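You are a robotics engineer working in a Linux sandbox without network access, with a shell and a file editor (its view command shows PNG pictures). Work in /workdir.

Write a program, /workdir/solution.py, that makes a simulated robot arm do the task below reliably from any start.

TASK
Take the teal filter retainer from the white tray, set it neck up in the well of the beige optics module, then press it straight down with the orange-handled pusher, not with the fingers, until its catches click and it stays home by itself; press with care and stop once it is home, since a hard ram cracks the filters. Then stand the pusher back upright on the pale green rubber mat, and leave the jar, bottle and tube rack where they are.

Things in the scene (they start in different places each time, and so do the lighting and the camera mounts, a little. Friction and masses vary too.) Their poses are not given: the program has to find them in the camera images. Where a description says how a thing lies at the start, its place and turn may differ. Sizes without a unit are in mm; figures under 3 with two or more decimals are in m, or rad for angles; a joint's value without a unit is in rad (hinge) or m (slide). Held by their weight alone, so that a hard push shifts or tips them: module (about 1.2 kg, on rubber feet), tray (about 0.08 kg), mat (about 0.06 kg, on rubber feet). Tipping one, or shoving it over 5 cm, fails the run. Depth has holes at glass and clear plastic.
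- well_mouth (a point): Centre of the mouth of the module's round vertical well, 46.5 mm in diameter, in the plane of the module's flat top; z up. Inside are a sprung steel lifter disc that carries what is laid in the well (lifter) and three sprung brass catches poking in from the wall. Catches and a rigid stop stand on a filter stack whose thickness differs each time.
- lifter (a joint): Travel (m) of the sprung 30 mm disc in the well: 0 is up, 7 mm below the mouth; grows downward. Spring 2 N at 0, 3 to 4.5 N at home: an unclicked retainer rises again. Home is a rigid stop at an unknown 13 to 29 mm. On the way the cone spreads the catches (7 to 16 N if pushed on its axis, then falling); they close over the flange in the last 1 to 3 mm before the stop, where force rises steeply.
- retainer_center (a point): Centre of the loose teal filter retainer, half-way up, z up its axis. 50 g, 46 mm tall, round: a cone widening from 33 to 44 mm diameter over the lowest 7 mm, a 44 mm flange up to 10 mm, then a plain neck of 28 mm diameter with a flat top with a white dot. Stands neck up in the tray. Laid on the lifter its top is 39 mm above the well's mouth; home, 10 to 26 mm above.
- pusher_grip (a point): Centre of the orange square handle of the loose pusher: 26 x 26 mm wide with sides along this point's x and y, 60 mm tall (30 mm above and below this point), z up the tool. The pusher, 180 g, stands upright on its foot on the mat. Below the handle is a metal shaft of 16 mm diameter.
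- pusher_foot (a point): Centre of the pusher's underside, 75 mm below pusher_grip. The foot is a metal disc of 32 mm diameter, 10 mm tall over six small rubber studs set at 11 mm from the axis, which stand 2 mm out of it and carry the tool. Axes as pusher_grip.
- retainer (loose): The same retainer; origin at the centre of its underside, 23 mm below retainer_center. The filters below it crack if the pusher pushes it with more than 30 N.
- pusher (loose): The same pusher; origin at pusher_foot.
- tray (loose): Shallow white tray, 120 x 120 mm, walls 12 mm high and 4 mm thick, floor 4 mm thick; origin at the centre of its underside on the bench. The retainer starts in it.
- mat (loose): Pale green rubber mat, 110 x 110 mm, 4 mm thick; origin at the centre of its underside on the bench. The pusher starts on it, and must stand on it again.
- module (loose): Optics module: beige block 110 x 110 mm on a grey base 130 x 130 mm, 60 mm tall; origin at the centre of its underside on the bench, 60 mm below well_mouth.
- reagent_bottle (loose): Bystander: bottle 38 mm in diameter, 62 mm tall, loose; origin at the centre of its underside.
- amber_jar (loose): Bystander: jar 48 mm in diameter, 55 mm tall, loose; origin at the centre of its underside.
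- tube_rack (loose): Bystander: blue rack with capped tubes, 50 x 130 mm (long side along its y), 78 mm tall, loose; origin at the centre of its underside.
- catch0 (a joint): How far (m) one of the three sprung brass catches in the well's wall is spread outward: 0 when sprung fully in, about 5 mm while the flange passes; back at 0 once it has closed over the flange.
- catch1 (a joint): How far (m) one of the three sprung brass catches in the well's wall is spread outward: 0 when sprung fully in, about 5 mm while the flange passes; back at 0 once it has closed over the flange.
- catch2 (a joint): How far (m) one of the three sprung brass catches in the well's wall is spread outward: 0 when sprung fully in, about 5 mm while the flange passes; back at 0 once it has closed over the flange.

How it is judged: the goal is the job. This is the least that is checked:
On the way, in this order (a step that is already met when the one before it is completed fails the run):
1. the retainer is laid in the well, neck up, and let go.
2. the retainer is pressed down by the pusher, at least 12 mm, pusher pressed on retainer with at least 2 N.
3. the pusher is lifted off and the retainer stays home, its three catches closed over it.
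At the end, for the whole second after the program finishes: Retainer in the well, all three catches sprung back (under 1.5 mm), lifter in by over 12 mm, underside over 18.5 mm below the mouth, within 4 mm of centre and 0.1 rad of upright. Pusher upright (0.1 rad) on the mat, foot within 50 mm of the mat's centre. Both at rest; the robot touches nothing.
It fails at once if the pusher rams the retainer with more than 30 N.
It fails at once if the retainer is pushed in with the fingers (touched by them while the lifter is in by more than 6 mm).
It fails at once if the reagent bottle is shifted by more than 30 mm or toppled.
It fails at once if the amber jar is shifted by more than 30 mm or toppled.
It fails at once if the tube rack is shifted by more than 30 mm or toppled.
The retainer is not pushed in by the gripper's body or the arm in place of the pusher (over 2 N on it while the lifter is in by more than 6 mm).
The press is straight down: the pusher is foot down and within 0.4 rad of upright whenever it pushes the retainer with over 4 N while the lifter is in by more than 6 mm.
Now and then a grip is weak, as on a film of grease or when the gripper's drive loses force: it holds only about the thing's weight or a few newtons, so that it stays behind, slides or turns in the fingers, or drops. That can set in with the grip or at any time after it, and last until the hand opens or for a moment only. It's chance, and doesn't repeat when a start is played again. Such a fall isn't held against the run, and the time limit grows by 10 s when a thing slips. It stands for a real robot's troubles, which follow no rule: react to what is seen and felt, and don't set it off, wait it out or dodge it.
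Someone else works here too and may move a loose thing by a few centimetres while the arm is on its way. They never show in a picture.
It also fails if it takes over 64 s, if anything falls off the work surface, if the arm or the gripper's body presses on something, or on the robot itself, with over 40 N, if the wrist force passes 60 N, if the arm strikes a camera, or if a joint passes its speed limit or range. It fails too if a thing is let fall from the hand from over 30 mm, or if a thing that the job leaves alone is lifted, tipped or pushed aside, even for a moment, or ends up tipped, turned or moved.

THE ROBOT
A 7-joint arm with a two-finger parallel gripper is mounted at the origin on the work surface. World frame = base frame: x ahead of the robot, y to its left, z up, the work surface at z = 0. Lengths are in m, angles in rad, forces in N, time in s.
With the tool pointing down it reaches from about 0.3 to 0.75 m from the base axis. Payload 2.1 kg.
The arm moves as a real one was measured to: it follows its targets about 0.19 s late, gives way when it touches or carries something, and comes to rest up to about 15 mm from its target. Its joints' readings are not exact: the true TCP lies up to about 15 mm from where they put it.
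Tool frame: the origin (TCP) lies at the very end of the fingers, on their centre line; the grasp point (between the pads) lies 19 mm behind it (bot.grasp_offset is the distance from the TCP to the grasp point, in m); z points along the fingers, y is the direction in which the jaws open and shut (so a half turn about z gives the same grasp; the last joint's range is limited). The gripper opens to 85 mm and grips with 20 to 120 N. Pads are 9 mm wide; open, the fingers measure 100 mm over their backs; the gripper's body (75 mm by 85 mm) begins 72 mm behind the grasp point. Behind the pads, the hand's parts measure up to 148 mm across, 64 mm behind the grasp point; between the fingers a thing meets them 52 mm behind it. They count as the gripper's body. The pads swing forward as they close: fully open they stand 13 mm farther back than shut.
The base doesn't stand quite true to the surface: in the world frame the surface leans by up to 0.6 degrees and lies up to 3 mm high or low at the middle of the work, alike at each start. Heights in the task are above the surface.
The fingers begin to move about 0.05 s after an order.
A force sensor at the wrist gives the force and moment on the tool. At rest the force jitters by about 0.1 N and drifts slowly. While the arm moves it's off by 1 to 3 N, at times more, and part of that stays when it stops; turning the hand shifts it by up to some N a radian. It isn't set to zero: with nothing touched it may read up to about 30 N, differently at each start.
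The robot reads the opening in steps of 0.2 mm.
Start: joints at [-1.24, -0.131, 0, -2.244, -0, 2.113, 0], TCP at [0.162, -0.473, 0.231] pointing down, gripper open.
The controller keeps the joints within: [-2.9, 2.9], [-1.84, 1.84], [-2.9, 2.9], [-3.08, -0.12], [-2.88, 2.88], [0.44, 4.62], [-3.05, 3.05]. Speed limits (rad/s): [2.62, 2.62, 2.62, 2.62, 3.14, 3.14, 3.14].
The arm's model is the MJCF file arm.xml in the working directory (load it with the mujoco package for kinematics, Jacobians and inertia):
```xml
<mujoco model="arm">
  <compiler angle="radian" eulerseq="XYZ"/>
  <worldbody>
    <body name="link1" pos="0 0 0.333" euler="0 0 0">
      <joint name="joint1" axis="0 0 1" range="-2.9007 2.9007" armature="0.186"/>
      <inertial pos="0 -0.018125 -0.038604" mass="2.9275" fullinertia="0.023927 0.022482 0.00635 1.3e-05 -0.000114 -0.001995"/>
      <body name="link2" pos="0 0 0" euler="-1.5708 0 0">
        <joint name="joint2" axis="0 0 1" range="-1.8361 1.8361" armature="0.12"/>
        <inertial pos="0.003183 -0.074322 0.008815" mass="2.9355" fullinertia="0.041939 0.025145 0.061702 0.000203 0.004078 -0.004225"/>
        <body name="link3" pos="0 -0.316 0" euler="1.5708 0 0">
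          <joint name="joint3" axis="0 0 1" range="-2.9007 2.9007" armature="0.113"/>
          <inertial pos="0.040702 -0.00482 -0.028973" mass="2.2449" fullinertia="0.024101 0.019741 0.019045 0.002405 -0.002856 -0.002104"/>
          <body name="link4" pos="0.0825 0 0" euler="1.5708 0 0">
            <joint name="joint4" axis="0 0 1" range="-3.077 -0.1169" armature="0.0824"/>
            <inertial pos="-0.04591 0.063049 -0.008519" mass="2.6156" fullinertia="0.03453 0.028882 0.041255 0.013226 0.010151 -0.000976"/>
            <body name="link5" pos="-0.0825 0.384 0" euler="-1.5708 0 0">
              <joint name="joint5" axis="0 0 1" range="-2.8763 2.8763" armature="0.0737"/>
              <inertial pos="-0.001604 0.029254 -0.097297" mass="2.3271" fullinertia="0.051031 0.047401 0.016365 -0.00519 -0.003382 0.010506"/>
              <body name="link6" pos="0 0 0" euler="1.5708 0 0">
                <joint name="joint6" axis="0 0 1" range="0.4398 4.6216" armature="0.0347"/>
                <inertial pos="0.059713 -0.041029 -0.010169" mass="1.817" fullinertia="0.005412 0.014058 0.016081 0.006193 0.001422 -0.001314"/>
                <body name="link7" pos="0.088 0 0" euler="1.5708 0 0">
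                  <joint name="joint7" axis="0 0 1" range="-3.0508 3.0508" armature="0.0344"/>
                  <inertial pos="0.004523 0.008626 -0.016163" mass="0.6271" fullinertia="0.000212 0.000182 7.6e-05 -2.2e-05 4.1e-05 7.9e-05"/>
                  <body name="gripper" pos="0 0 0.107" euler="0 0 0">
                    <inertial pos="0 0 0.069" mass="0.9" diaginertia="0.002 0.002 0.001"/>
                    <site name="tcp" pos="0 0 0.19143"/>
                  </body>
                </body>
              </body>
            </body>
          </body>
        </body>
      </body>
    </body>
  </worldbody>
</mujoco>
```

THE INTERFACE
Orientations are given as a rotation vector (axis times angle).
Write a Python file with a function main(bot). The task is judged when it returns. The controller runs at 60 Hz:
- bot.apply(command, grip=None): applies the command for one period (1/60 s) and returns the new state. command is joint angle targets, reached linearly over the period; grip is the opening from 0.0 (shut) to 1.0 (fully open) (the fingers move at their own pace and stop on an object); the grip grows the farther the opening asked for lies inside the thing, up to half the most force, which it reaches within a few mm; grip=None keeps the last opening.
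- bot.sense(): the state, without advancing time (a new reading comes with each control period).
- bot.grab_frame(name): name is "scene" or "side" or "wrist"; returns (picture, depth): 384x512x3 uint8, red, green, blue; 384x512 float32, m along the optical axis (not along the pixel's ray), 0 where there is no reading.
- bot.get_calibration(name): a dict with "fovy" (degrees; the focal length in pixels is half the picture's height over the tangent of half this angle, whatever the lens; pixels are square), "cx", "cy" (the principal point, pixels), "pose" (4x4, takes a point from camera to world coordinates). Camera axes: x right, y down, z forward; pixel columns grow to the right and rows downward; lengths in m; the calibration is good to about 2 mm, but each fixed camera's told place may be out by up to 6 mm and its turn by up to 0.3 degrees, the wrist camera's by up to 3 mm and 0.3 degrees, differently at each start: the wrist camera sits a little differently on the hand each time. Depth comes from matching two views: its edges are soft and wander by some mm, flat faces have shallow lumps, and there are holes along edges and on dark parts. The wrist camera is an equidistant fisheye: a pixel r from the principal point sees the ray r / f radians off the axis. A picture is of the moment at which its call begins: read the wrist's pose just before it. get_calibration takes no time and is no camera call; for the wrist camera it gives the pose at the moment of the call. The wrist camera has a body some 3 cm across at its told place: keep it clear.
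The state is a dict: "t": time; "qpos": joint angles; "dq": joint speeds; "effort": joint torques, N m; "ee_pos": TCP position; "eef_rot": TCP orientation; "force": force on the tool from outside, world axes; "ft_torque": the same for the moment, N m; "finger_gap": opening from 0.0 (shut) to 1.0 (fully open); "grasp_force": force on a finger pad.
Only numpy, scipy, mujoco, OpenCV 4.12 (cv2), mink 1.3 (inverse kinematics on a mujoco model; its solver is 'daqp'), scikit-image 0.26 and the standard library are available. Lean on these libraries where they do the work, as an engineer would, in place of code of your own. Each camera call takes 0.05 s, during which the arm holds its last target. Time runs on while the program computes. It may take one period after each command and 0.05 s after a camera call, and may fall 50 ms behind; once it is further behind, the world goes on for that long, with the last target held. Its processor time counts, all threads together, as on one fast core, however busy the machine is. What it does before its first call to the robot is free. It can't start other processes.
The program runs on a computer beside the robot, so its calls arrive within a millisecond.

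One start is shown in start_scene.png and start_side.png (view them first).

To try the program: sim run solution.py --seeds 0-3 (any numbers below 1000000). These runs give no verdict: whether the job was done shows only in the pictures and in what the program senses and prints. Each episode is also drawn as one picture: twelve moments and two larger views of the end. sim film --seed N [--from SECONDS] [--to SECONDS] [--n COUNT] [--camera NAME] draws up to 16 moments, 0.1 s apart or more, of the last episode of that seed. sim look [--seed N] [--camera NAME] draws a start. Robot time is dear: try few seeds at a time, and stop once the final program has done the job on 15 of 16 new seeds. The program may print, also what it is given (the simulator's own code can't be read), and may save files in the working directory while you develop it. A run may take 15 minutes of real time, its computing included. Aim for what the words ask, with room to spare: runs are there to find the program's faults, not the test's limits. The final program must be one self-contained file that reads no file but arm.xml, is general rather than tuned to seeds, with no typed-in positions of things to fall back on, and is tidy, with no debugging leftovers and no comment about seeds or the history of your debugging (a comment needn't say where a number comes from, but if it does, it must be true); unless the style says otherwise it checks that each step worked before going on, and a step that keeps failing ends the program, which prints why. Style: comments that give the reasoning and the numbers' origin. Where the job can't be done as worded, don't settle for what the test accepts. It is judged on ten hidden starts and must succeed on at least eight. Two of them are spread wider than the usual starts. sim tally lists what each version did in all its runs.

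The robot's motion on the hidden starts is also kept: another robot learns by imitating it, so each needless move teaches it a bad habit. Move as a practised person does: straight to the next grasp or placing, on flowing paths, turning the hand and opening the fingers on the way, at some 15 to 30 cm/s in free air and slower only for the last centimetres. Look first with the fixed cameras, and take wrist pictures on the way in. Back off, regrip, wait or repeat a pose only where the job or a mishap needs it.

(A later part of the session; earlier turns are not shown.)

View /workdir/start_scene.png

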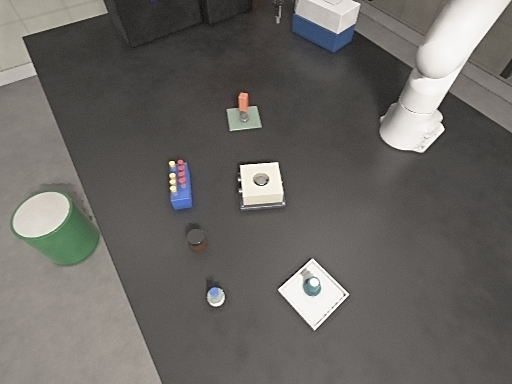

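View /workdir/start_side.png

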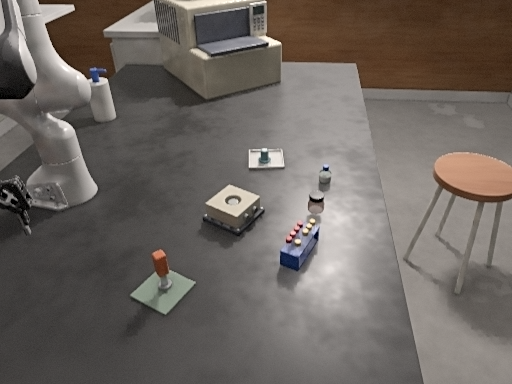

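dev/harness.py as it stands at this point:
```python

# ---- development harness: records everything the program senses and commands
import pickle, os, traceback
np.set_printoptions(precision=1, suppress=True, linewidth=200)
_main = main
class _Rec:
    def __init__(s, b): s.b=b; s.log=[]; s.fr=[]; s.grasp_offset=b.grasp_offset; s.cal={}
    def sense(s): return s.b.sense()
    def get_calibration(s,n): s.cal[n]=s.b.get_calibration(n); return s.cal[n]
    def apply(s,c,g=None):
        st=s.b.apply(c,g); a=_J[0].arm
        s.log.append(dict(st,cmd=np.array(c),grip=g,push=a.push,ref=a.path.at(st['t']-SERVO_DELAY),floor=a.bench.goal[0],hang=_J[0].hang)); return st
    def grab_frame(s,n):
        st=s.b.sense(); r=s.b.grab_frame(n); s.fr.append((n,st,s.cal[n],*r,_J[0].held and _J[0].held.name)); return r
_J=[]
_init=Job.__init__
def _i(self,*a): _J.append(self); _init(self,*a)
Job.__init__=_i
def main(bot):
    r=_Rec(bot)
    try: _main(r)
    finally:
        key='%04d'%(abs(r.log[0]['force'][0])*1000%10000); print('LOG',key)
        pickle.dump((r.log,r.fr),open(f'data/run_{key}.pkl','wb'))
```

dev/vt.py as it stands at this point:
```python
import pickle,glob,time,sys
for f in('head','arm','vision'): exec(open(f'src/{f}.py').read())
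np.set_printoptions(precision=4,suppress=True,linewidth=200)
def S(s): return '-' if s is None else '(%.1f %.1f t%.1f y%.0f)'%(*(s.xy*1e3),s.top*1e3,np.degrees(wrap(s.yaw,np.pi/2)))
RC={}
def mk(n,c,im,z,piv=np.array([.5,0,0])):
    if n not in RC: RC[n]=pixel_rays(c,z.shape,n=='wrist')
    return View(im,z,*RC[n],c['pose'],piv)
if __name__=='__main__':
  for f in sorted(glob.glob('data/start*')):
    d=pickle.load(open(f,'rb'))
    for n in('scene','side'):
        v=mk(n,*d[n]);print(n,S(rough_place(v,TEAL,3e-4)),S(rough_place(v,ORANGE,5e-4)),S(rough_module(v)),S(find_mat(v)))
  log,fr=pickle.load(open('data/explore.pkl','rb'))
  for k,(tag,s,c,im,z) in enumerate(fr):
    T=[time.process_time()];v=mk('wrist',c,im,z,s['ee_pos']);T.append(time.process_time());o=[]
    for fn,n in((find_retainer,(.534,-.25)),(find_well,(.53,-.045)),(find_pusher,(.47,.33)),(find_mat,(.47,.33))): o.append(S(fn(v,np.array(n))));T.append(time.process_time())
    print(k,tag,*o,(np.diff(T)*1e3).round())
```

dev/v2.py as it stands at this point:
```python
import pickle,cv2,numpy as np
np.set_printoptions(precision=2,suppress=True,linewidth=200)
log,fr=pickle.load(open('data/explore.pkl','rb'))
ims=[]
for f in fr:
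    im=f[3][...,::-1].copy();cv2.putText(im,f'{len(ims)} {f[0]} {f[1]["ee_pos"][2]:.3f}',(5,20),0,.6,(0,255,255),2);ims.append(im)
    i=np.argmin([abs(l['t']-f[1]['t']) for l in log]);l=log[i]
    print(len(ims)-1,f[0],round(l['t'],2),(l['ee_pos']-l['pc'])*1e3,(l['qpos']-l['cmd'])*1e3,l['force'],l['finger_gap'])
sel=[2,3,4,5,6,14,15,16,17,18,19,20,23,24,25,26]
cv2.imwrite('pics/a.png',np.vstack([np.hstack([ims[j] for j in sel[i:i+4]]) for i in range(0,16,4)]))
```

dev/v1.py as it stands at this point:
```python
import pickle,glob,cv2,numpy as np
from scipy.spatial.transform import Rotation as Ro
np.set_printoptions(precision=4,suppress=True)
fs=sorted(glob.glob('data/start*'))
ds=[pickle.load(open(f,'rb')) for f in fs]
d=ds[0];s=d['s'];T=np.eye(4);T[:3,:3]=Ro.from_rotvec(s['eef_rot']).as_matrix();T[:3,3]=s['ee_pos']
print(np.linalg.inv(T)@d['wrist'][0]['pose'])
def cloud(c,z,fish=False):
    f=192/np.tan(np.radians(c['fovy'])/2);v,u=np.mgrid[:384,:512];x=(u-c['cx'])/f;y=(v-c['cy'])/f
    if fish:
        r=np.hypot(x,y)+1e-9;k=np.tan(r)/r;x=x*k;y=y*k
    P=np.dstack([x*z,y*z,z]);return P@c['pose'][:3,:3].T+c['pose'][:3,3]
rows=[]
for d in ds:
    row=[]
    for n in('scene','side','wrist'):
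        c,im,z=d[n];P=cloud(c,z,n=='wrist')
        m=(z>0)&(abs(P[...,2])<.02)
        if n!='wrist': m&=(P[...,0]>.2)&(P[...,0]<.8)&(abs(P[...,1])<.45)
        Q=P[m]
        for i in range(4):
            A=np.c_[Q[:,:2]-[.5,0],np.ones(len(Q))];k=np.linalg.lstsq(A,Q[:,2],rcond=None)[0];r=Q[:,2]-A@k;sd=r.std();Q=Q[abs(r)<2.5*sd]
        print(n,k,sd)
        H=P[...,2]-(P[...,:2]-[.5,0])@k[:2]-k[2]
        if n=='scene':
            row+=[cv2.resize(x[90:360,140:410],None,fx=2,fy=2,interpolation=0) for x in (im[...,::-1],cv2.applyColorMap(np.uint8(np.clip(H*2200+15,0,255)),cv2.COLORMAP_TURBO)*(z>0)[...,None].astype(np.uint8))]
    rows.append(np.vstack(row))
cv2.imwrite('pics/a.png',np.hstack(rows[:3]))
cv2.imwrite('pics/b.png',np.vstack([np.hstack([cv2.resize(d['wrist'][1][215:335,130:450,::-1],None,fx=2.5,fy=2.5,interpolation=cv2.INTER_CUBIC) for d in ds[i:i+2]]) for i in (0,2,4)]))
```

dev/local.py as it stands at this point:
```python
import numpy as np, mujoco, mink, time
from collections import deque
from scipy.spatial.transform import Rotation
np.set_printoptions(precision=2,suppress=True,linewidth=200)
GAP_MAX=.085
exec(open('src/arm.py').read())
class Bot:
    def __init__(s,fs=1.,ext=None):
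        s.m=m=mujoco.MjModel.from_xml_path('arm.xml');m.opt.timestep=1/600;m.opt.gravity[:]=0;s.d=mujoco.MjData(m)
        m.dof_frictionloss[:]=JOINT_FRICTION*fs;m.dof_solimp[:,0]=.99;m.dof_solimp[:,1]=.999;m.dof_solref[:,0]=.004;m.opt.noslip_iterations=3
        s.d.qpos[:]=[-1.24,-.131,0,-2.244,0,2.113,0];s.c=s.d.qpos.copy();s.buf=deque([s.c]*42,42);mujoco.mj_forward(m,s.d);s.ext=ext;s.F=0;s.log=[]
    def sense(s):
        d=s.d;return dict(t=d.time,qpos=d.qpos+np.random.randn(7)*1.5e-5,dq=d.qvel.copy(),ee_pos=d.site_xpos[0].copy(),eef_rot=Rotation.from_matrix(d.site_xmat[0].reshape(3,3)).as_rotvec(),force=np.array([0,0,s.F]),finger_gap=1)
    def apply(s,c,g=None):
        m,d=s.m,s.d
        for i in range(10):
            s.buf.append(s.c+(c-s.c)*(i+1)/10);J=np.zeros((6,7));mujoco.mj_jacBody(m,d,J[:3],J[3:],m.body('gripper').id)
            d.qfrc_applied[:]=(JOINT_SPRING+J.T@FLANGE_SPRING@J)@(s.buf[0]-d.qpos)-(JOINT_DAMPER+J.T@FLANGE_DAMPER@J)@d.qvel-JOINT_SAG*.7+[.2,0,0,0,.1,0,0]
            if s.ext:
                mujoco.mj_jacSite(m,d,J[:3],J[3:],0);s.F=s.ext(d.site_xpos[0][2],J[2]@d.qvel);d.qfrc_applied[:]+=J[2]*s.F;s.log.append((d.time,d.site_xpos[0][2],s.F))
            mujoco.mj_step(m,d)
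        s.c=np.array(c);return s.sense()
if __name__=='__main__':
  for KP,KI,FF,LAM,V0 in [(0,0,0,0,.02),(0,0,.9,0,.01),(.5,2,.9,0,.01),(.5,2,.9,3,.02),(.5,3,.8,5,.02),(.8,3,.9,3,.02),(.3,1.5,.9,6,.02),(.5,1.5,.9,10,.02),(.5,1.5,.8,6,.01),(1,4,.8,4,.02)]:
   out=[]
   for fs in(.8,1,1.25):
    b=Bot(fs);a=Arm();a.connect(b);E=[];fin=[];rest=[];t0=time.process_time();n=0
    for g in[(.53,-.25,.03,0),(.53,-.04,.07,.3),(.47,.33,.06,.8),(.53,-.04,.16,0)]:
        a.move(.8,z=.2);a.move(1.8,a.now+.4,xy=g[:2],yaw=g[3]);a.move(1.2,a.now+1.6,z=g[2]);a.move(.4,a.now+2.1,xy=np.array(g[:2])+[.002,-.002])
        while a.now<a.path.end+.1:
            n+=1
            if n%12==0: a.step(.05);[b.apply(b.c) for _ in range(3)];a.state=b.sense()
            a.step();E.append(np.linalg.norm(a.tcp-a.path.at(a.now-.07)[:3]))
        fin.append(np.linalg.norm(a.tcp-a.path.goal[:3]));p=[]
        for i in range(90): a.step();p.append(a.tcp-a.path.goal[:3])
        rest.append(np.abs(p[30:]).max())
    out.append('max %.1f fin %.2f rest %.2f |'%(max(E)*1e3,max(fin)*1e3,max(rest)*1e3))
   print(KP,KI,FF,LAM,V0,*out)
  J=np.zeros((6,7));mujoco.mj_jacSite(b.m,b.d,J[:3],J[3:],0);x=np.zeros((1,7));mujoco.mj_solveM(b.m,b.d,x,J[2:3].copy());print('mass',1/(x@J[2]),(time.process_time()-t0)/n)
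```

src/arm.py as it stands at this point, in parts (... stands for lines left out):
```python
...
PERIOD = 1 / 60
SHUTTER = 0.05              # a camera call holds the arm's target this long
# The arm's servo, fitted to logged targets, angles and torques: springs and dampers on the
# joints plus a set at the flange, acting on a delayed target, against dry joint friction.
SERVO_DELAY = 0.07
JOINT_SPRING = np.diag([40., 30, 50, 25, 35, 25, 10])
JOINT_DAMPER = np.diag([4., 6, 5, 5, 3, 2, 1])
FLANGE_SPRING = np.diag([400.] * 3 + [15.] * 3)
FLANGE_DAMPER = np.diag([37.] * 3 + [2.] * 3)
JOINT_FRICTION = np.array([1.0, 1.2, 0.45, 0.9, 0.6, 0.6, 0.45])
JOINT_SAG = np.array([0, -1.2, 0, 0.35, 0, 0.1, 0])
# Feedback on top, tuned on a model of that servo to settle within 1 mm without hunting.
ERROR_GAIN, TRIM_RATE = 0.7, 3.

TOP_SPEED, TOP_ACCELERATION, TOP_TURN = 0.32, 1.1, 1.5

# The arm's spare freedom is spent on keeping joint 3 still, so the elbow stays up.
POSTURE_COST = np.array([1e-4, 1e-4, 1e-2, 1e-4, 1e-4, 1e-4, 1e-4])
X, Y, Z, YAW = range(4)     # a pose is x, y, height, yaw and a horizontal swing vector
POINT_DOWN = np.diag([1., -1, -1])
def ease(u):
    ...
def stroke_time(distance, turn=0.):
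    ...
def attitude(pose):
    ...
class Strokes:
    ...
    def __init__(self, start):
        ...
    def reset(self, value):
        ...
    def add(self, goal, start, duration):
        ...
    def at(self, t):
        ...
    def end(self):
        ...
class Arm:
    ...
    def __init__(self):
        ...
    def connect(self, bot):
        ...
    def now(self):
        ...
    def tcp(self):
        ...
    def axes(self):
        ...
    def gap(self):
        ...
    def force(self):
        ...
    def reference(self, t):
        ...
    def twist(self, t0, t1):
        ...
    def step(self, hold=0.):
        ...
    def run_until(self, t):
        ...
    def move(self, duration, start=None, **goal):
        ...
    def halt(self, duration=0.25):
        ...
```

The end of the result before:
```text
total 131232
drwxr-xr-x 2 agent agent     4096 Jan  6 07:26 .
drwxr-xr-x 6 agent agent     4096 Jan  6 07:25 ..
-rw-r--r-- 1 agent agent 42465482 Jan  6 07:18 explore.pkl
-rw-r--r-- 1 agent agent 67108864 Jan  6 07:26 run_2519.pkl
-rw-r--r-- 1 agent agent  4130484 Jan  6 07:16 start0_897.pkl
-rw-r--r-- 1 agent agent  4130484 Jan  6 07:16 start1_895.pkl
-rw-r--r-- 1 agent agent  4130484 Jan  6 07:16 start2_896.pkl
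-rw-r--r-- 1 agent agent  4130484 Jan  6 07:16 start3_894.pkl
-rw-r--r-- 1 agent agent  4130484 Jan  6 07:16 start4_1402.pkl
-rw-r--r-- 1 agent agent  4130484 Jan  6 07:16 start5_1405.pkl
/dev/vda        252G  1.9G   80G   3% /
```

```bash
cd /workdir; python - <<'E'
import pickle,numpy as np
u=pickle._Unpickler(open('data/run_2519.pkl','rb'))
try: u.load()
except Exception as e: print(e)
log=[v for v in u.memo.values() if isinstance(v,dict) and 'cmd' in v]
fr=[v for v in u.memo.values() if isinstance(v,tuple) and len(v)==6 and isinstance(v[0],str)]
print(len(log),len(fr))
pickle.dump((log,[(*f[:4],(np.minimum(f[4],6)*1e4).astype(np.uint16),f[5]) for f in fr]),open('data/run_2519.pkl','wb'))
s=open('dev/harness.py').read()
s=s.replace("s.cal[n],*r,","s.cal[n],r[0],(np.minimum(r[1],6)*1e4).astype(np.uint16),")
s=s.replace("        pickle.dump((r.log,r.fr),open(f'data/run_{key}.pkl','wb'))","""        pickle.dump((r.log,r.fr[:50]),open(f'data/run_{key}.pkl','wb'))
        for i in range(50,len(r.fr),50): pickle.dump(r.fr[i:i+50],open(f'data/more_{key}_{i:03d}.pkl','wb'))""")
open('dev/harness.py','w').write(s)
E
cat > dev/lib.py <<'E'
exec(open('dev/vt.py').read().split("if __name__")[0])
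def load(key):
    log,fr=pickle.load(open(f'data/run_{key}.pkl','rb'))
    for f in sorted(glob.glob(f'data/more_{key}_*')): fr+=pickle.load(open(f,'rb'))
    return log,fr
def view(f): return mk(f[0],f[2],f[3],f[4].astype(np.float32)*1e-4,*([f[1]['ee_pos']] if f[0]=='wrist' else []))
def plot(series,w=1500,h=260,title=''):
    im=np.full((h,w,3),255,np.uint8);xs=np.concatenate([s[0] for s in series]);ys=np.concatenate([s[1] for s in series])
    x0,x1,y0,y1=xs.min(),xs.max(),ys.min(),ys.max()+1e-9
    X=lambda x:40+(x-x0)/(x1-x0)*(w-50);Y=lambda y:h-15-(y-y0)/(y1-y0)*(h-30)
    def ticks(a,b,n):
        st=10**np.floor(np.log10((b-a)/n));st*=min(k for k in(1,2,5,10) if (b-a)/st/k<=n);return np.arange(np.ceil(a/st)*st,b,st)
    for x in ticks(x0,x1,w//50): cv2.line(im,(int(X(x)),0),(int(X(x)),h),(225,)*3);cv2.putText(im,'%g'%round(x,3),(int(X(x)),h-2),0,.35,(0,0,0))
    for y in ticks(y0,y1,10): cv2.line(im,(0,int(Y(y))),(w,int(Y(y))),(225,)*3);cv2.putText(im,'%g'%round(y,3),(0,int(Y(y))),0,.35,(0,0,0))
    for s,c in zip(series,[(0,0,220),(0,150,0),(220,0,0),(0,140,255),(160,0,160),(160,160,0),(0,0,0)]*9): cv2.polylines(im,[np.c_[X(s[0]),Y(s[1])].astype(np.int32)],False,c,1,cv2.LINE_AA)
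    cv2.putText(im,title,(50,14),0,.5,(0,0,0));return im
def sheet(frs,name,cols=4,crop=(slice(None),slice(None)),k=1):
    ims=[]
    for f in frs:
        im=cv2.resize(f[3][crop][...,::-1],None,fx=k,fy=k,interpolation=cv2.INTER_CUBIC);cv2.putText(im,'%.2f'%f[1]['t'],(5,20),0,.6,(0,255,255),2);ims.append(im)
    while len(ims)%cols: ims.append(ims[0]*0)
    cv2.imwrite(name,np.vstack([np.hstack(ims[i:i+cols]) for i in range(0,len(ims),cols)]))
def at(fr,t): return min(fr,key=lambda f:abs(f[1]['t']-t))
E
cat > dev/p.py <<'E'
exec(open('dev/lib.py').read())
log,fr=load(sys.argv[1]);g=lambda k:np.array([l[k] for l in log]);t=g('t');p=g('ee_pos');p[:,2]-=g('floor');F=g('force');F-=F[0]
e=(p-g('ref')[:,:3])*1e3;v=np.linalg.norm(np.gradient(g('ee_pos'),t,axis=0),axis=1)
m=np.array([l['push'] is not None for l in log]);ims=[plot([(t,e[:,i]) for i in range(3)],title='err'),plot([(t,v),(t,p[:,2]),(t,g('finger_gap')*.085)],title='speed z gap'),plot([(t,F[:,i]) for i in range(3)]+[(t,g('grasp_force')/10)],title='F')]
if m.any():
  F0=F-F[m][0];top=(p[:,2]-g('hang')-.06)*1e3
  ims+=[plot([(t[m],F0[m,i]) for i in range(3)]+[(t[m],g('push')[m].astype(float)),(t[m],top[m])],title='press'),plot([(-top[m],F0[m,2])],title='F vs -top')]
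cv2.imwrite('pics/a.png',np.vstack(ims))
if len(sys.argv)>2: sheet([at(fr,float(x)) for x in sys.argv[2:]],'pics/b.png',4,(slice(110,330),slice(160,400)),2)
E
python dev/p.py 2519 3.4 4.5 5.0 8.1 8.8 9.5 10.6 11.3 11.7 16.6 16.8 17.0
```

View /workdir/pics/a.png

View /workdir/pics/b.png

```text

1135 48
```

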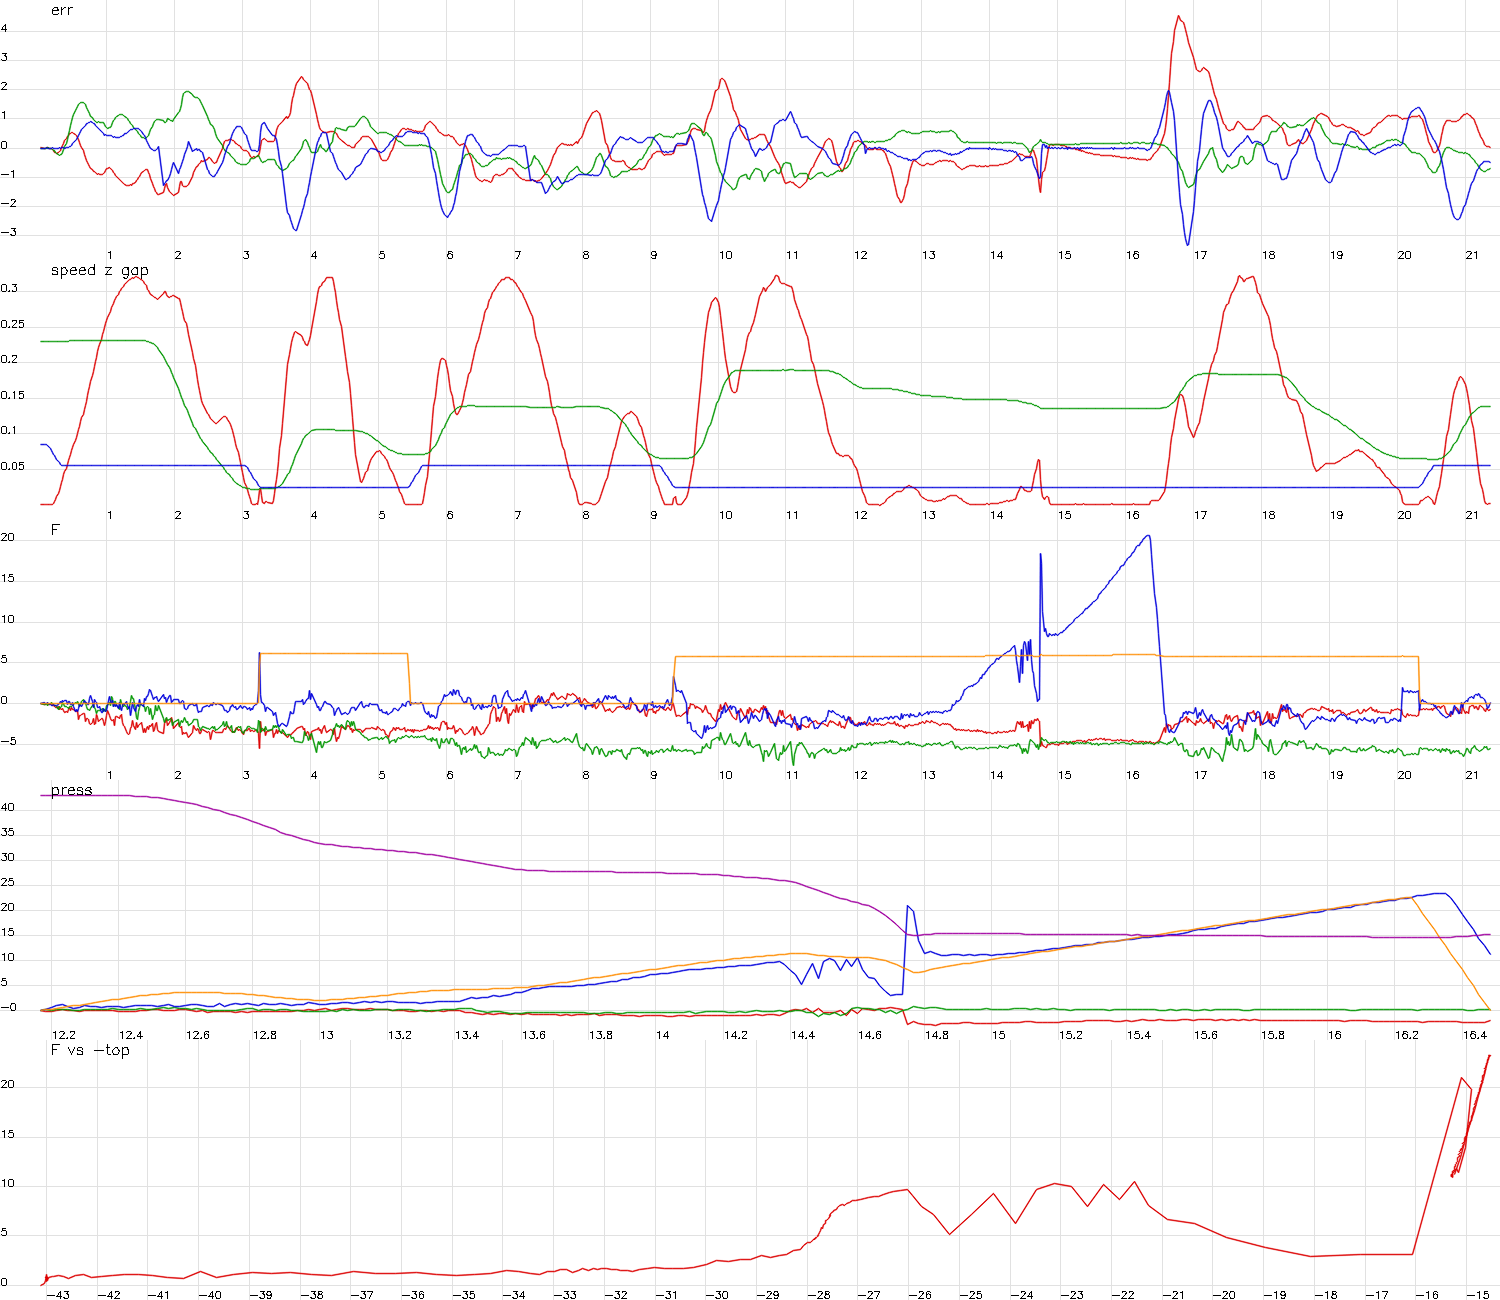

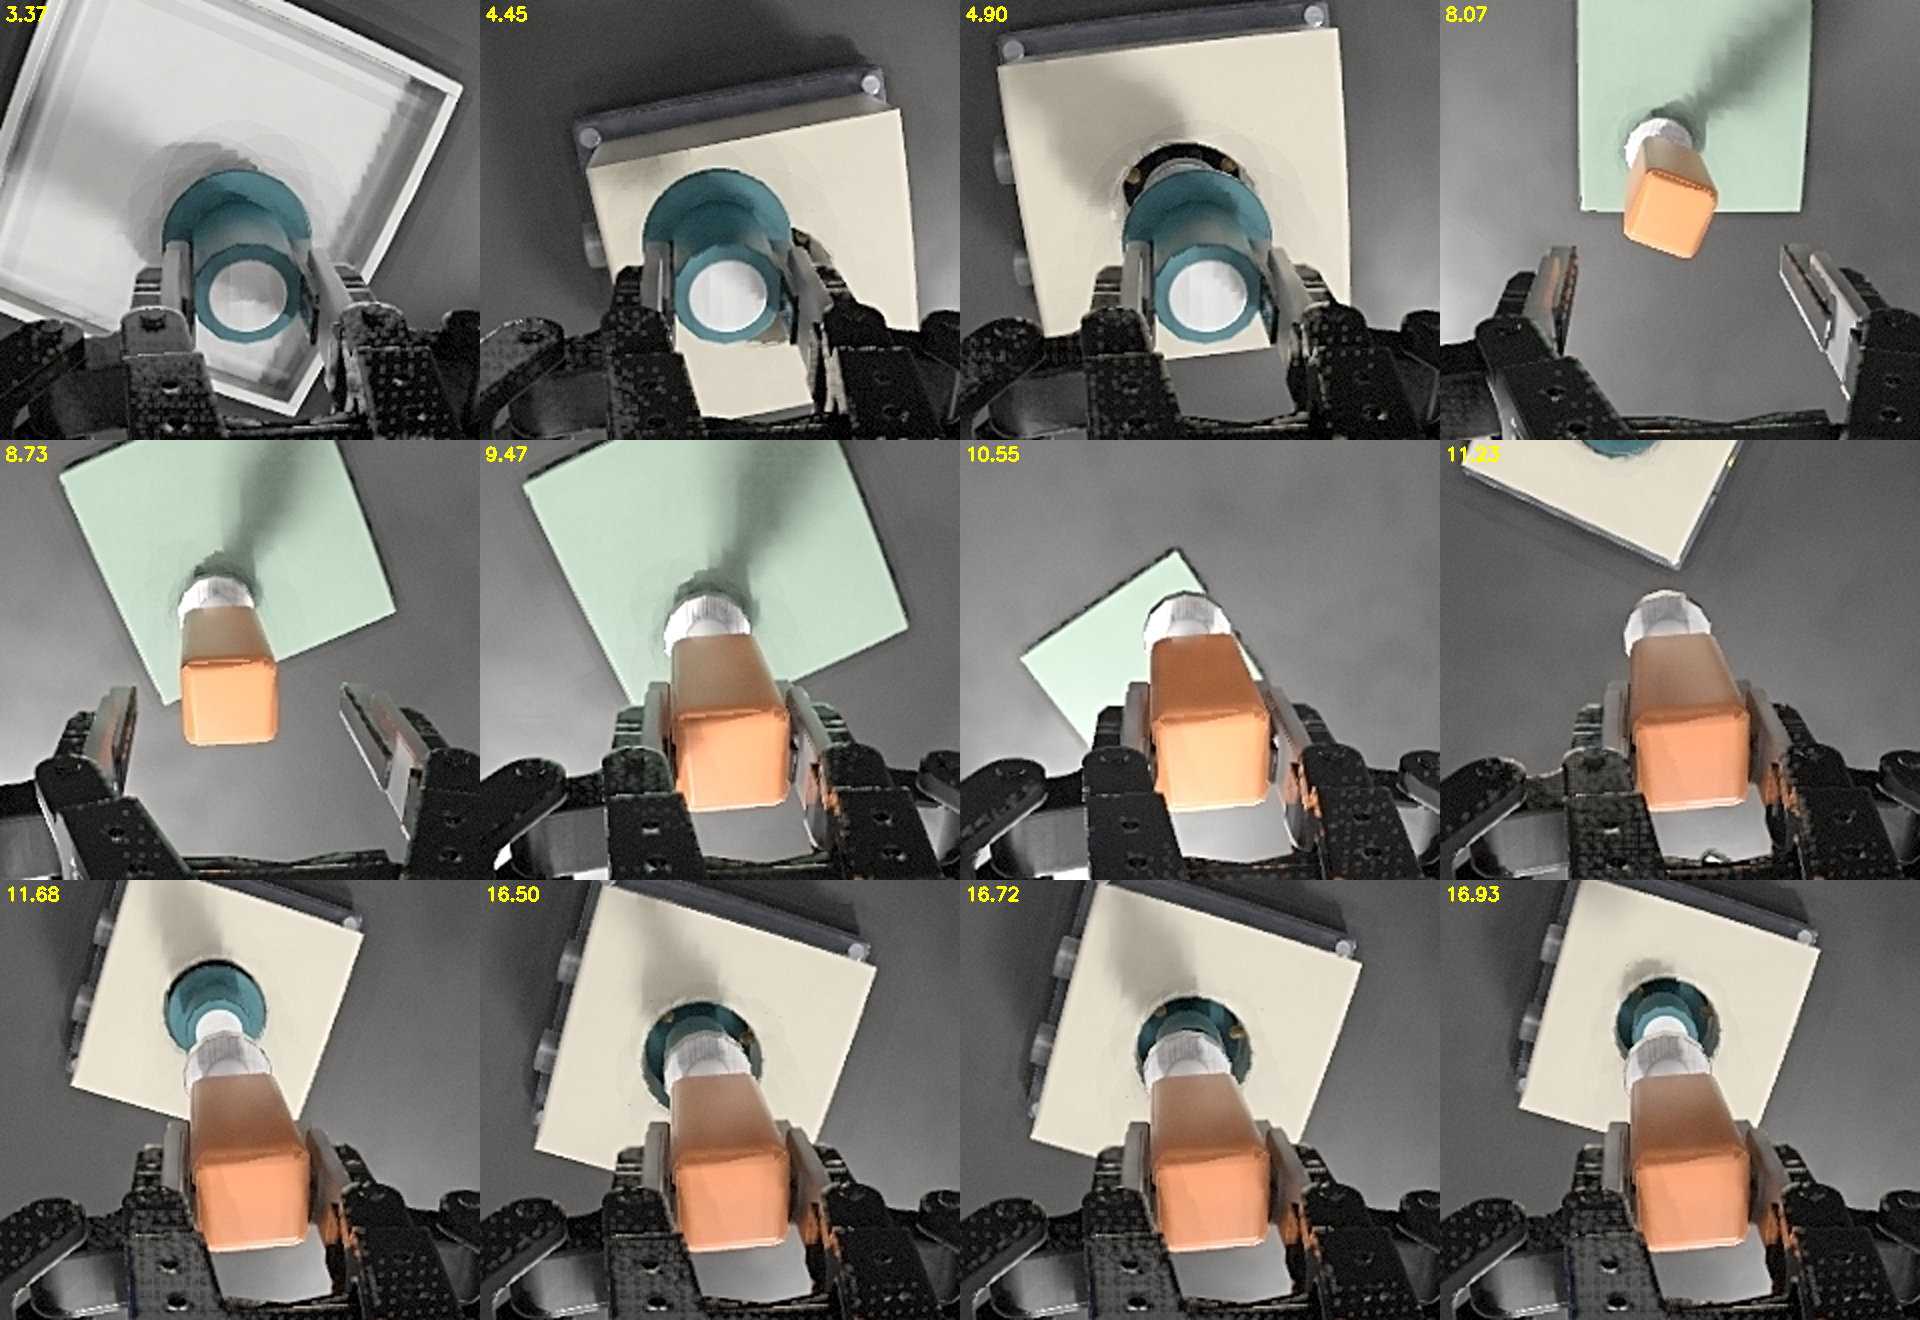

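```bash
cd /workdir; cat > dev/p2.py <<'E'
exec(open('dev/lib.py').read())
log,fr=load(sys.argv[1]);L=[l for l in log if l['push'] is not None];z0=L[0]['force'][2]
for a,l in zip(L,L[1:]):
    if float(sys.argv[2])<l['t']<float(sys.argv[3]): print('%.3f top %.2f v %.0f F %.1f push %.1f'%(l['t'],(l['ee_pos'][2]-l['floor']-l['hang']-.06)*1e3,(a['ee_pos'][2]-l['ee_pos'][2])/(l['t']-a['t'])*1e3,l['force'][2]-z0,l['push']))
E
python dev/p2.py 2519 14.2 15.0
cat > dev/id4.py <<'E'
exec(open('dev/lib.py').read())
m=mujoco.MjModel.from_xml_path('arm.xml');d=mujoco.MjData(m);R=[];V=[]
for key in sys.argv[1:]:
  log,fr=load(key);g=lambda k:np.array([l[k] for l in log]);t,q,dq,c=g('t'),g('qpos'),g('dq'),g('cmd')
  tt=np.arange(t[0],t[-1]+1e-6,1/60);cc=c[np.searchsorted(t,tt+1e-6)-1];ci=np.array([np.interp(t-.07,tt,cc[:,j]) for j in range(7)]).T
  ddq=np.gradient(dq,t,axis=0)
  for i,l in enumerate(log):
    if l['push'] is not None: continue
    d.qpos[:]=q[i];mujoco.mj_forward(m,d);J=np.zeros((6,7));mujoco.mj_jacBody(m,d,J[:3],J[3:],m.body('gripper').id);r=np.zeros(7);mujoco.mj_mulM(m,d,r,ddq[i])
    w=0 if l['hang']==0 else .5 if l['hang']<.04 else 1.8
    R.append((JOINT_SPRING+J.T@FLANGE_SPRING@J)@(ci[i]-q[i])-(JOINT_DAMPER+J.T@FLANGE_DAMPER@J)@dq[i]-r-w*J[2]);V.append(dq[i])
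R=np.array(R);V=np.array(V)
for j in range(7): print(j,[(round(float(np.median(R[mm,j])),2),round(float(R[mm,j].std()),2),int(mm.sum())) if mm.sum() else None for mm in((V[:,j]>.01)&(V[:,j]<.15),(V[:,j]<-.01)&(V[:,j]>-.15),V[:,j]>.15,V[:,j]<-.15)])
E
python dev/id4.py 2519
```

```text
14.217 top 26.96 v 5 F 8.7 push 10.1
14.233 top 26.88 v 5 F 8.8 push 10.3
14.250 top 26.79 v 6 F 8.9 push 10.4
14.267 top 26.68 v 6 F 9.0 push 10.5
14.283 top 26.59 v 5 F 9.0 push 10.6
14.300 top 26.50 v 5 F 9.2 push 10.7
14.317 top 26.37 v 8 F 9.4 push 10.8
14.333 top 26.29 v 5 F 9.5 push 10.9
14.350 top 26.16 v 8 F 9.6 push 11.0
14.367 top 26.02 v 9 F 9.7 push 11.1
14.383 top 25.91 v 6 F 9.1 push 11.2
14.400 top 25.75 v 10 F 8.0 push 11.3
14.417 top 25.50 v 15 F 7.1 push 11.3
14.433 top 25.20 v 18 F 5.1 push 11.3
14.450 top 24.76 v 26 F 7.2 push 11.3
14.467 top 24.32 v 26 F 9.3 push 11.2
14.483 top 23.89 v 26 F 6.3 push 11.0
14.500 top 23.49 v 24 F 9.7 push 10.9
14.517 top 23.12 v 22 F 10.3 push 10.8
14.533 top 22.79 v 20 F 10.0 push 10.7
14.550 top 22.47 v 19 F 7.9 push 10.7
14.567 top 22.16 v 19 F 10.2 push 10.6
14.583 top 21.85 v 19 F 8.7 push 10.6
14.600 top 21.54 v 18 F 10.5 push 10.5
14.617 top 21.26 v 17 F 8.1 push 10.5
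14.633 top 20.89 v 22 F 6.6 push 10.5
14.650 top 20.36 v 32 F 6.3 push 10.4
14.667 top 19.73 v 38 F 4.9 push 10.2
14.683 top 18.96 v 46 F 3.8 push 9.9
14.700 top 18.07 v 53 F 2.9 push 9.6
14.717 top 17.09 v 59 F 3.1 push 9.1
14.733 top 16.06 v 62 F 3.1 push 8.6
14.750 top 15.09 v 58 F 21.0 push 8.0
14.767 top 14.90 v 11 F 19.8 push 7.5
14.783 top 15.02 v -7 F 13.9 push 7.6
14.800 top 15.16 v -8 F 11.4 push 7.8
14.817 top 15.19 v -2 F 11.8 push 8.1
14.833 top 15.28 v -5 F 11.3 push 8.3
14.850 top 15.27 v 0 F 10.9 push 8.6
14.867 top 15.28 v -1 F 10.9 push 8.7
14.883 top 15.29 v -1 F 11.2 push 8.9
14.900 top 15.29 v 0 F 11.1 push 9.1
14.917 top 15.30 v -1 F 11.0 push 9.3
14.933 top 15.27 v 1 F 11.1 push 9.4
14.950 top 15.28 v -1 F 11.0 push 9.6
14.967 top 15.29 v -0 F 11.2 push 9.8
14.983 top 15.29 v 0 F 11.1 push 10.0
0 [(0.91, 0.2, 102), (-0.47, 0.12, 26), (1.24, 0.32, 289), (-0.79, 0.33, 74)]
1 [(-0.01, 0.19, 256), (-2.26, 0.38, 171), (0.18, 0.18, 163), (-2.51, 0.18, 154)]
2 [(0.22, 0.36, 13), (-0.13, 0.4, 23), None, None]
3 [(1.16, 0.14, 196), (-0.5, 0.12, 256), (1.29, 0.11, 101), (-0.84, 0.16, 56)]
4 [(0.81, 0.12, 46), (-0.9, 0.19, 70), None, None]
5 [(0.75, 0.12, 196), (-0.53, 0.23, 113), (0.83, 0.05, 144), (-0.71, 0.09, 106)]
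6 [(0.38, 0.05, 65), (-0.46, 0.03, 117), (0.5, 0.12, 36), (-0.5, 0.04, 203)]
```

```bash
cd /workdir; python - <<'E'
s=open('src/arm.py').read()
s=s.replace('[1.0, 1.2, 0.45, 0.9, 0.6, 0.6, 0.45]','[0.8, 1.2, 0.4, 0.9, 0.85, 0.65, 0.43]').replace('[0, -1.2, 0, 0.35, 0, 0.1, 0]','[0.2, -1.15, 0, 0.3, 0, 0.1, 0]')
open('src/arm.py','w').write(s)
E
cat > dev/s1.py <<'E'
import numpy as np
from collections import deque
np.set_printoptions(precision=1,suppress=True,linewidth=200)
def sim(policy,N=200,seed=0,Fc=None,T=7,trace=False):
    r=np.random.default_rng(seed);U=lambda a,b:r.uniform(a,b,N)
    Fc=U(5,16) if Fc is None else np.full(N,Fc);stop=U(.013,.029);s0=stop-U(.0115,.0137);edge=U(.0058,.007);m=U(5,6.5);fr=U(1.5,3.5);off=U(-1,3);hy=U(.15,.45);bias=U(-1,1)
    ph=U(0,6.3);ph2=U(0,6.3);ch=U(0,.25)
    x=np.full(N,-.004);v=np.zeros(N);dt=1/1200;buf=deque([(x.copy(),x*0)]*84,84);prev=buf[0];F=x*0;Ff=x*0;peak=x*0;vi=x*0;done=np.full(N,np.nan);st={};tr=[];mu=x*0
    for k in range(int(T*60)):
        push,fin=policy(st,k/60,x.copy(),v.copy(),Ff+bias+r.normal(0,.15,N))
        done=np.where(np.isnan(done)&fin,k/60,done);push=np.where(np.isnan(done),push,3)
        if k==0: ok=x*0
        ok=np.where(done==k/60,x>stop-.0003,ok)
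        cur=(x.copy(),push)
        for i in range(20):
            a=(i+1)/20;buf.append((prev[0]+a*(cur[0]-prev[0]),prev[1]+a*(cur[1]-prev[1])));xd,pd=buf[0]
            s=x-s0;sh=np.clip(s/.001,0,1)*np.clip((edge+.003-s)/.003,0,1)*(1+ch*np.clip((edge-s)/.001,0,1)*(np.sin(s*5000+ph)*.6+np.sin(s*2300+ph2)*.5-.5))
            mu=np.clip(mu+v*dt/.0002,-1,1)
            F=np.clip(x/.0002,0,1)*(1.5+80*x)+Fc*sh*(1-hy+hy*mu)+np.where(x>stop,np.maximum(0,16000*(x-stop)+200*v*np.clip((x-stop)/.0003,0,1)),0)
            net=pd+off+550*(xd-x)-60*v-F;v2=v+net/m*dt;v=np.sign(v2)*np.maximum(abs(v2)-fr/m*dt,0);x=x+v*dt
            Ff+=(F-Ff)*dt/.008;peak=np.maximum(peak,F)
        prev=cur
        if trace: tr.append((k/60,(x[0]-s0[0])*1e3,v[0]*1e3,Ff[0],push[0]))
        if not np.isnan(done).any() and k/60>done.max()+.2: break
    return (peak,done,ok,Fc) if not trace else np.array(tr)
def rep(name,pol):
    p,d,ok,Fc=sim(pol);print(name,'peak',np.percentile(p,[50,90,99,100]),'t',np.nanpercentile(d,[50,90,100]),'unfinished',np.isnan(d).sum(),'ok',ok.mean())
def fin(st,x,F,push):
    h=st.setdefault('h',deque(maxlen=15));h.append(x);return (F>20)&(abs(x-h[0])<.0003)&(len(h)==15)
def base(st,t,x,v,F):
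    p=700*(.015*t-.004-x);return p,fin(st,x,F,p)
def smith(vd,kv,up,lead,vfast=.02,ki=400):
    def pol(st,t,x,v,F):
        if not st: st.update(P=deque([F*0]*5,5),L=F*0,I=F*0+1,Fp=F,p=F*0)
        vdes=np.where(F>4.5,vd,np.where(st.setdefault('e',F*0)>0,vd,vfast));st['e']=np.maximum(st['e'],F>5.5)
        Fx=F+lead*np.minimum(F-st['Fp'],0);st['Fp']=F
        st['L']=np.minimum(Fx,st['L']+up/60)
        vp=v+0
        for p in st['P']: vp=vp+(p-st['I']-Fx-60*vp*0)/5.5/60*.7
        st['I']=np.clip(st['I']+ki*(vdes-v)/60,-2,5)
        p=st['L']+st['I']+kv*(vdes-np.maximum(vp,0))
        p=np.clip(p,-8,23);st['P'].append(p);return p,fin(st,x,F,p)
    return pol
if __name__=='__main__':
    rep('base',base)
    p,d,ok,Fc=sim(base,Fc=7.);print('7N',np.percentile(p,[10,50,90]))
    for vd in(.006,.012):
      for kv in(60,150):
        for up in(20,60):
          for lead in(0,2): rep((vd,kv,up,lead),smith(vd,kv,up,lead))
E
python dev/s1.py
```

```text
base peak [30.1 37.8 39.5 40.7] t [3.9 4.3 4.6] unfinished 0 ok 1.0
7N [21.3 22.2 23.1]
(0.006, 60, 20, 0) peak [23.6 32.1 35.9 36.3] t [3.5 4.2 6. ] unfinished 15 ok 0.915
(0.006, 60, 20, 2) peak [22.5 29.9 34.8 36.1] t [3.6 4.9 6.6] unfinished 106 ok 0.47
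(0.006, 60, 60, 0) peak [23.3 31.5 34.7 35.2] t [3.3 3.9 6. ] unfinished 14 ok 0.925
(0.006, 60, 60, 2) peak [22.4 30.4 35.3 38.1] t [3.5 4.4 6.8] unfinished 73 ok 0.635
(0.006, 150, 20, 0) peak [22.4 29.5 31.9 32.8] t [3.4 4.  6. ] unfinished 15 ok 0.92
(0.006, 150, 20, 2) peak [21.9 25.6 32.  35.8] t [3.5 4.5 6.9] unfinished 63 ok 0.675
(0.006, 150, 60, 0) peak [22.3 26.6 30.  31.4] t [3.2 3.8 6. ] unfinished 13 ok 0.93
(0.006, 150, 60, 2) peak [21.9 24.5 33.4 37.2] t [3.4 4.  6.6] unfinished 47 ok 0.765
(0.012, 60, 20, 0) peak [26.2 34.9 38.9 39.3] t [2.8 3.4 6. ] unfinished 15 ok 0.92
(0.012, 60, 20, 2) peak [23.8 33.4 38.2 38.6] t [3.1 4.  6.4] unfinished 119 ok 0.405
(0.012, 60, 60, 0) peak [25.7 33.7 37.3 38.2] t [2.5 3.1 6. ] unfinished 14 ok 0.925
(0.012, 60, 60, 2) peak [23.4 33.9 39.  40.5] t [2.8 4.7 6.8] unfinished 85 ok 0.565
(0.012, 150, 20, 0) peak [23.8 32.9 37.5 40.1] t [2.8 3.3 6. ] unfinished 15 ok 0.92
(0.012, 150, 20, 2) peak [22.1 30.9 35.8 38.4] t [2.9 3.9 6.9] unfinished 94 ok 0.53
(0.012, 150, 60, 0) peak [23.5 32.3 35.7 36.6] t [2.5 2.9 6. ] unfinished 13 ok 0.93
(0.012, 150, 60, 2) peak [22.3 31.7 38.6 39.9] t [2.6 4.7 7. ] unfinished 58 ok 0.705
```

```bash
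cd /workdir; cat > dev/s2.py <<'E'
exec(open('dev/s1.py').read().split("if __name__")[0])
def pol2(vf=.02,vc=.004,sarm=.004,kI=900,Rmax=22,vt=.014,dF=2.,brake=-4,nb=4,re=.6,kv=40,edge=.0062,vend=.012):
    def pol(st,t,x,v,F):
        if not st: st.update(p=F*0+2,s0=F*np.nan,b=F*0,Fh=deque([F]*6,6),h=deque([x]*9,9),n=F*0)
        st['s0']=np.where(np.isnan(st['s0'])&(F>6.5),x,st['s0']);s=np.nan_to_num(x-st['s0'],nan=-1.)
        sp=s+.08*v;armed=(sp>sarm)&(s<.0095)
        vdes=np.where(armed,vc,np.where(s>=.0095,vend,vf))
        trig=armed&(st['b']<=0)&((v>vt)|((np.max(st['Fh'],0)-F>dF)&(v>.003)))&(sp>edge-.001)
        st['Fh'].append(F);st['b']=np.where(trig,nb+6,st['b']-1)
        rate=np.clip((vdes-v)/vdes,-2,1)*np.where(v<.0015,Rmax,kI*vdes)
        st['p']=np.clip(st['p']+rate/60,0,25)
        st['p']=np.where(st['b']>0,np.minimum(st['p'],np.maximum(re*F,3)) if 0 else np.where(trig,3+re*0,st['p']),st['p'])
        st['p']=np.where((st['b']>0)&(st['b']<=6),np.maximum(3,re*F),st['p'])
        p=np.where(st['b']>6,brake,st['p']+kv*(np.minimum(vdes-v,0)))
        st['h'].append(x);still=abs(x-st['h'][0])<.0003
        return p,still&((F>22)|((s>.010)&(F>11)))
    return pol
if __name__=='__main__':
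    rep('def',pol2())
    for k,vs in dict(vf=(.012,.03),vc=(.002,.007),sarm=(.003,.005),kI=(500,1500),Rmax=(12,35),vt=(.009,.02),dF=(1.2,4),brake=(2,-10),nb=(2,6),re=(.3,1),kv=(0,90),edge=(.005,.007)).items():
        for v in vs: rep((k,v),pol2(**{k:v}))
E
python dev/s2.py
```

```text
def peak [14.2 18.8 20.1 20.6] t [4.7 6.1 6.8] unfinished 164 ok 0.18
('vf', 0.012) peak [14.2 18.8 20.2 27.4] t [4.5 6.3 6.9] unfinished 134 ok 0.33
('vf', 0.03) peak [14.2 18.8 20.1 20.2] t [4.  5.7 6.8] unfinished 143 ok 0.285
('vc', 0.002) peak [14.2 18.8 20.1 20.6] t [4.7 6.6 6.9] unfinished 168 ok 0.16
('vc', 0.007) peak [14.2 18.8 20.1 22.6] t [5.  6.7 7. ] unfinished 158 ok 0.21
('sarm', 0.003) peak [14.2 18.8 20.1 20.2] t [4.6 6.2 6.8] unfinished 163 ok 0.185
('sarm', 0.005) peak [14.2 18.8 20.1 26. ] t [4.8 6.7 6.9] unfinished 153 ok 0.235
('kI', 500) peak [14.2 18.8 20.1 20.2] t [4.8 6.2 6.5] unfinished 165 ok 0.175
('kI', 1500) peak [14.2 18.8 20.1 20.2] t [4.5 6.3 6.7] unfinished 150 ok 0.25
('Rmax', 12) peak [14.2 18.8 20.1 20.2] t [5.  6.6 6.9] unfinished 168 ok 0.16
('Rmax', 35) peak [14.6 18.8 20.1 20.2] t [3.9 5.8 6.7] unfinished 142 ok 0.29
('vt', 0.009) peak [14.2 18.8 20.1 20.2] t [4.5 6.3 6.8] unfinished 193 ok 0.035
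('vt', 0.02) peak [14.3 18.8 24.1 33.7] t [4.3 5.9 7. ] unfinished 112 ok 0.44
('dF', 1.2) peak [14.2 18.8 20.1 20.2] t [4.9 6.  6.8] unfinished 170 ok 0.15
('dF', 4) peak [14.2 18.8 20.1 20.6] t [4.7 6.  6.8] unfinished 164 ok 0.18
('brake', 2) peak [14.3 18.9 24.7 30.3] t [3.6 5.3 6.9] unfinished 47 ok 0.765
('brake', -10) peak [14.2 18.8 20.1 20.2] t [nan nan nan] unfinished 200 ok 0.0
('nb', 2) peak [14.2 18.8 20.1 20.2] t [3.9 5.4 6.9] unfinished 47 ok 0.765
('nb', 6) peak [14.2 18.8 20.1 20.2] t [5.5 6.5 6.7] unfinished 192 ok 0.04
('re', 0.3) peak [14.2 18.8 20.2 23.5] t [4.5 6.  6.8] unfinished 176 ok 0.12
('re', 1) peak [14.2 18.8 20.1 20.2] t [4.7 6.6 6.9] unfinished 156 ok 0.22
('kv', 0) peak [14.2 18.8 20.1 20.2] t [4.7 6.3 6.8] unfinished 155 ok 0.225
('kv', 90) peak [14.2 18.8 20.1 20.2] t [5.1 6.4 6.8] unfinished 166 ok 0.17
('edge', 0.005) peak [14.2 18.8 20.1 28.3] t [5.3 6.1 6.8] unfinished 186 ok 0.07
('edge', 0.007) peak [14.2 18.8 20.1 21. ] t [4.6 5.9 6.8] unfinished 139 ok 0.305
numpy/lib/_nanfunctions_impl.py:1406: RuntimeWarning: All-NaN slice encountered
  return _nanquantile_unchecked(
```

```bash
cd /workdir; cat > dev/s3.py <<'E'
exec(open('dev/s2.py').read().split("if __name__")[0])
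import sys
from multiprocessing import Pool
def pol3(vf=.02,vc=.005,sarm=.004,R=20,kI=900,kv=60,kb=150,vt=.012,al=.7,marg=3,up=60,floor=-4,vend=.012,kv0=40):
    def pol(st,t,x,v,F):
        if not st: st.update(p=F*0+2,s0=F*np.nan,h=deque([x]*9,9),B=deque([F*0]*5,5),Fl=F*0)
        st['s0']=np.where(np.isnan(st['s0'])&(F>6.5),x,st['s0']);s=np.nan_to_num(x-st['s0'],nan=-1.)
        armed=(s+.08*v>sarm)
        vdes=np.where(s>.0095,vend,np.where(armed,vc,vf))
        st['p']=np.clip(st['p']+np.where(v<.0015,R,kI*(vdes-v))/60,0,25)
        st['Fl']=np.minimum(F,st['Fl']+up/60)
        p=np.where(armed,np.minimum(st['p'],st['Fl']+marg),st['p'])
        st['p']=np.where(s>.0075,p,st['p'])
        vp=v-al*sum(st['B'])/60/5.5
        b=np.where(armed,kb*np.maximum(vp-vt,0),0);out=np.maximum(p+np.where(armed,kv,kv0)*(vdes-v)-b,floor);st['B'].append(b)
        st['h'].append(x);still=abs(x-st['h'][0])<.0003
        return out,still&((F>22)|((s>.010)&(F>11)))
    return pol
B={'2':(pol2,dict(vf=(.01,.03),vc=(.002,.015),sarm=(.002,.006),kI=(300,2500),Rmax=(10,40),vt=(.008,.03),dF=(1,5),brake=(-8,4),nb=(1,5),re=(.4,1.2),kv=(0,90),edge=(.004,.008),vend=(.008,.02))),
   '3':(pol3,dict(vf=(.01,.03),vc=(.002,.015),sarm=(.002,.006),R=(10,40),kI=(300,2500),kv=(0,200),kb=(0,900),vt=(.004,.03),al=(0,1.5),marg=(1,7),up=(10,200),floor=(-10,4),vend=(.008,.02),kv0=(0,90)))}
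f,b=B[sys.argv[1]];lo,hi=np.array(list(b.values())).T
def cost(a):
    u,seed=a;p,d,ok,Fc=sim(f(**dict(zip(b,lo+u*(hi-lo)))),N=250,seed=seed,T=6.5)
    return np.mean(np.maximum(p-23,0)**2)*1.+np.nan_to_num(d,nan=12).mean()+5*(1-ok.mean())
if __name__=='__main__':
    mu=np.full(len(b),.5);sd=mu*.6;r=np.random.default_rng(0)
    with Pool(4) as P:
        for it in range(16):
            U=np.clip(mu+sd*r.normal(size=(48,len(b))),0,1);c=np.array(P.map(cost,[(u,it) for u in U]));e=U[np.argsort(c)[:10]];mu=e.mean(0);sd=.5*sd+.5*e.std(0)*1.15;print(it,np.sort(c)[[0,9]].round(2).tolist(),flush=True)
    k={n:round(float(x),4) for n,x in zip(b,lo+mu*(hi-lo))};print(k,sd.round(2).tolist());rep('best',f(**k))
E
export OMP_NUM_THREADS=1; time python dev/s3.py 2 | tail -4; python dev/s3.py 3 | tail -4
```

```text
Traceback (most recent call last):
  File "/workdir/dev/s3.py", line 1, in <module>
    exec(open('dev/s2.py').read().split("if __name__")[0])
    ~~~~^^^^^^^^^^^^^^^^^^^^^^^^^^^^^^^^^^^^^^^^^^^^^^^^^^
  File "<string>", line 1
    exec(open('dev/s1.py').read().split("
                                        ^
SyntaxError: unterminated string literal (detected at line 1)

real	0m0.029s
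user	0m0.027s
sys	0m0.004s
Traceback (most recent call last):
  File "/workdir/dev/s3.py", line 1, in <module>
    exec(open('dev/s2.py').read().split("if __name__")[0])
    ~~~~^^^^^^^^^^^^^^^^^^^^^^^^^^^^^^^^^^^^^^^^^^^^^^^^^^
  File "<string>", line 1
    exec(open('dev/s1.py').read().split("
                                        ^
SyntaxError: unterminated string literal (detected at line 1)
```

```bash
cd /workdir; sed -i '1s/.*/from s1 import */' dev/s2.py; sed -i '1s/.*/from s2 import */' dev/s3.py
export OMP_NUM_THREADS=1; time python dev/s3.py 2 | tail -4; python dev/s3.py 3 | tail -4
```

```text
14 [1.52, 1.57]
15 [1.52, 1.57]
{'vf': 0.0294, 'vc': 0.0102, 'sarm': 0.0055, 'kI': 1837.0193, 'Rmax': 39.2606, 'vt': 0.01, 'dF': 3.7313, 'brake': 3.8092, 'nb': 4.007, 're': 1.1504, 'kv': 27.8056, 'edge': 0.008, 'vend': 0.017} [0.02, 0.29, 0.09, 0.05, 0.03, 0.05, 0.28, 0.03, 0.15, 0.09, 0.19, 0.03, 0.24]
best peak [15.3 19.2 22.5 22.8] t [1.5 1.9 2.6] unfinished 0 ok 1.0
14 [1.48, 1.54]
15 [1.42, 1.55]
{'vf': 0.0298, 'vc': 0.0041, 'sarm': 0.0059, 'R': 36.4496, 'kI': 2401.8643, 'kv': 191.7717, 'kb': 838.2669, 'vt': 0.0055, 'al': 0.543, 'marg': 4.8299, 'up': 138.605, 'floor': 3.478, 'vend': 0.0175, 'kv0': 33.9022} [0.01, 0.13, 0.03, 0.1, 0.06, 0.05, 0.07, 0.07, 0.11, 0.07, 0.22, 0.05, 0.1, 0.17]
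best peak [15.6 19.1 23.5 25. ] t [1.5 1.8 2.3] unfinished 0 ok 1.0

real	1m20.199s
user	4m58.589s
sys	0m0.076s
```

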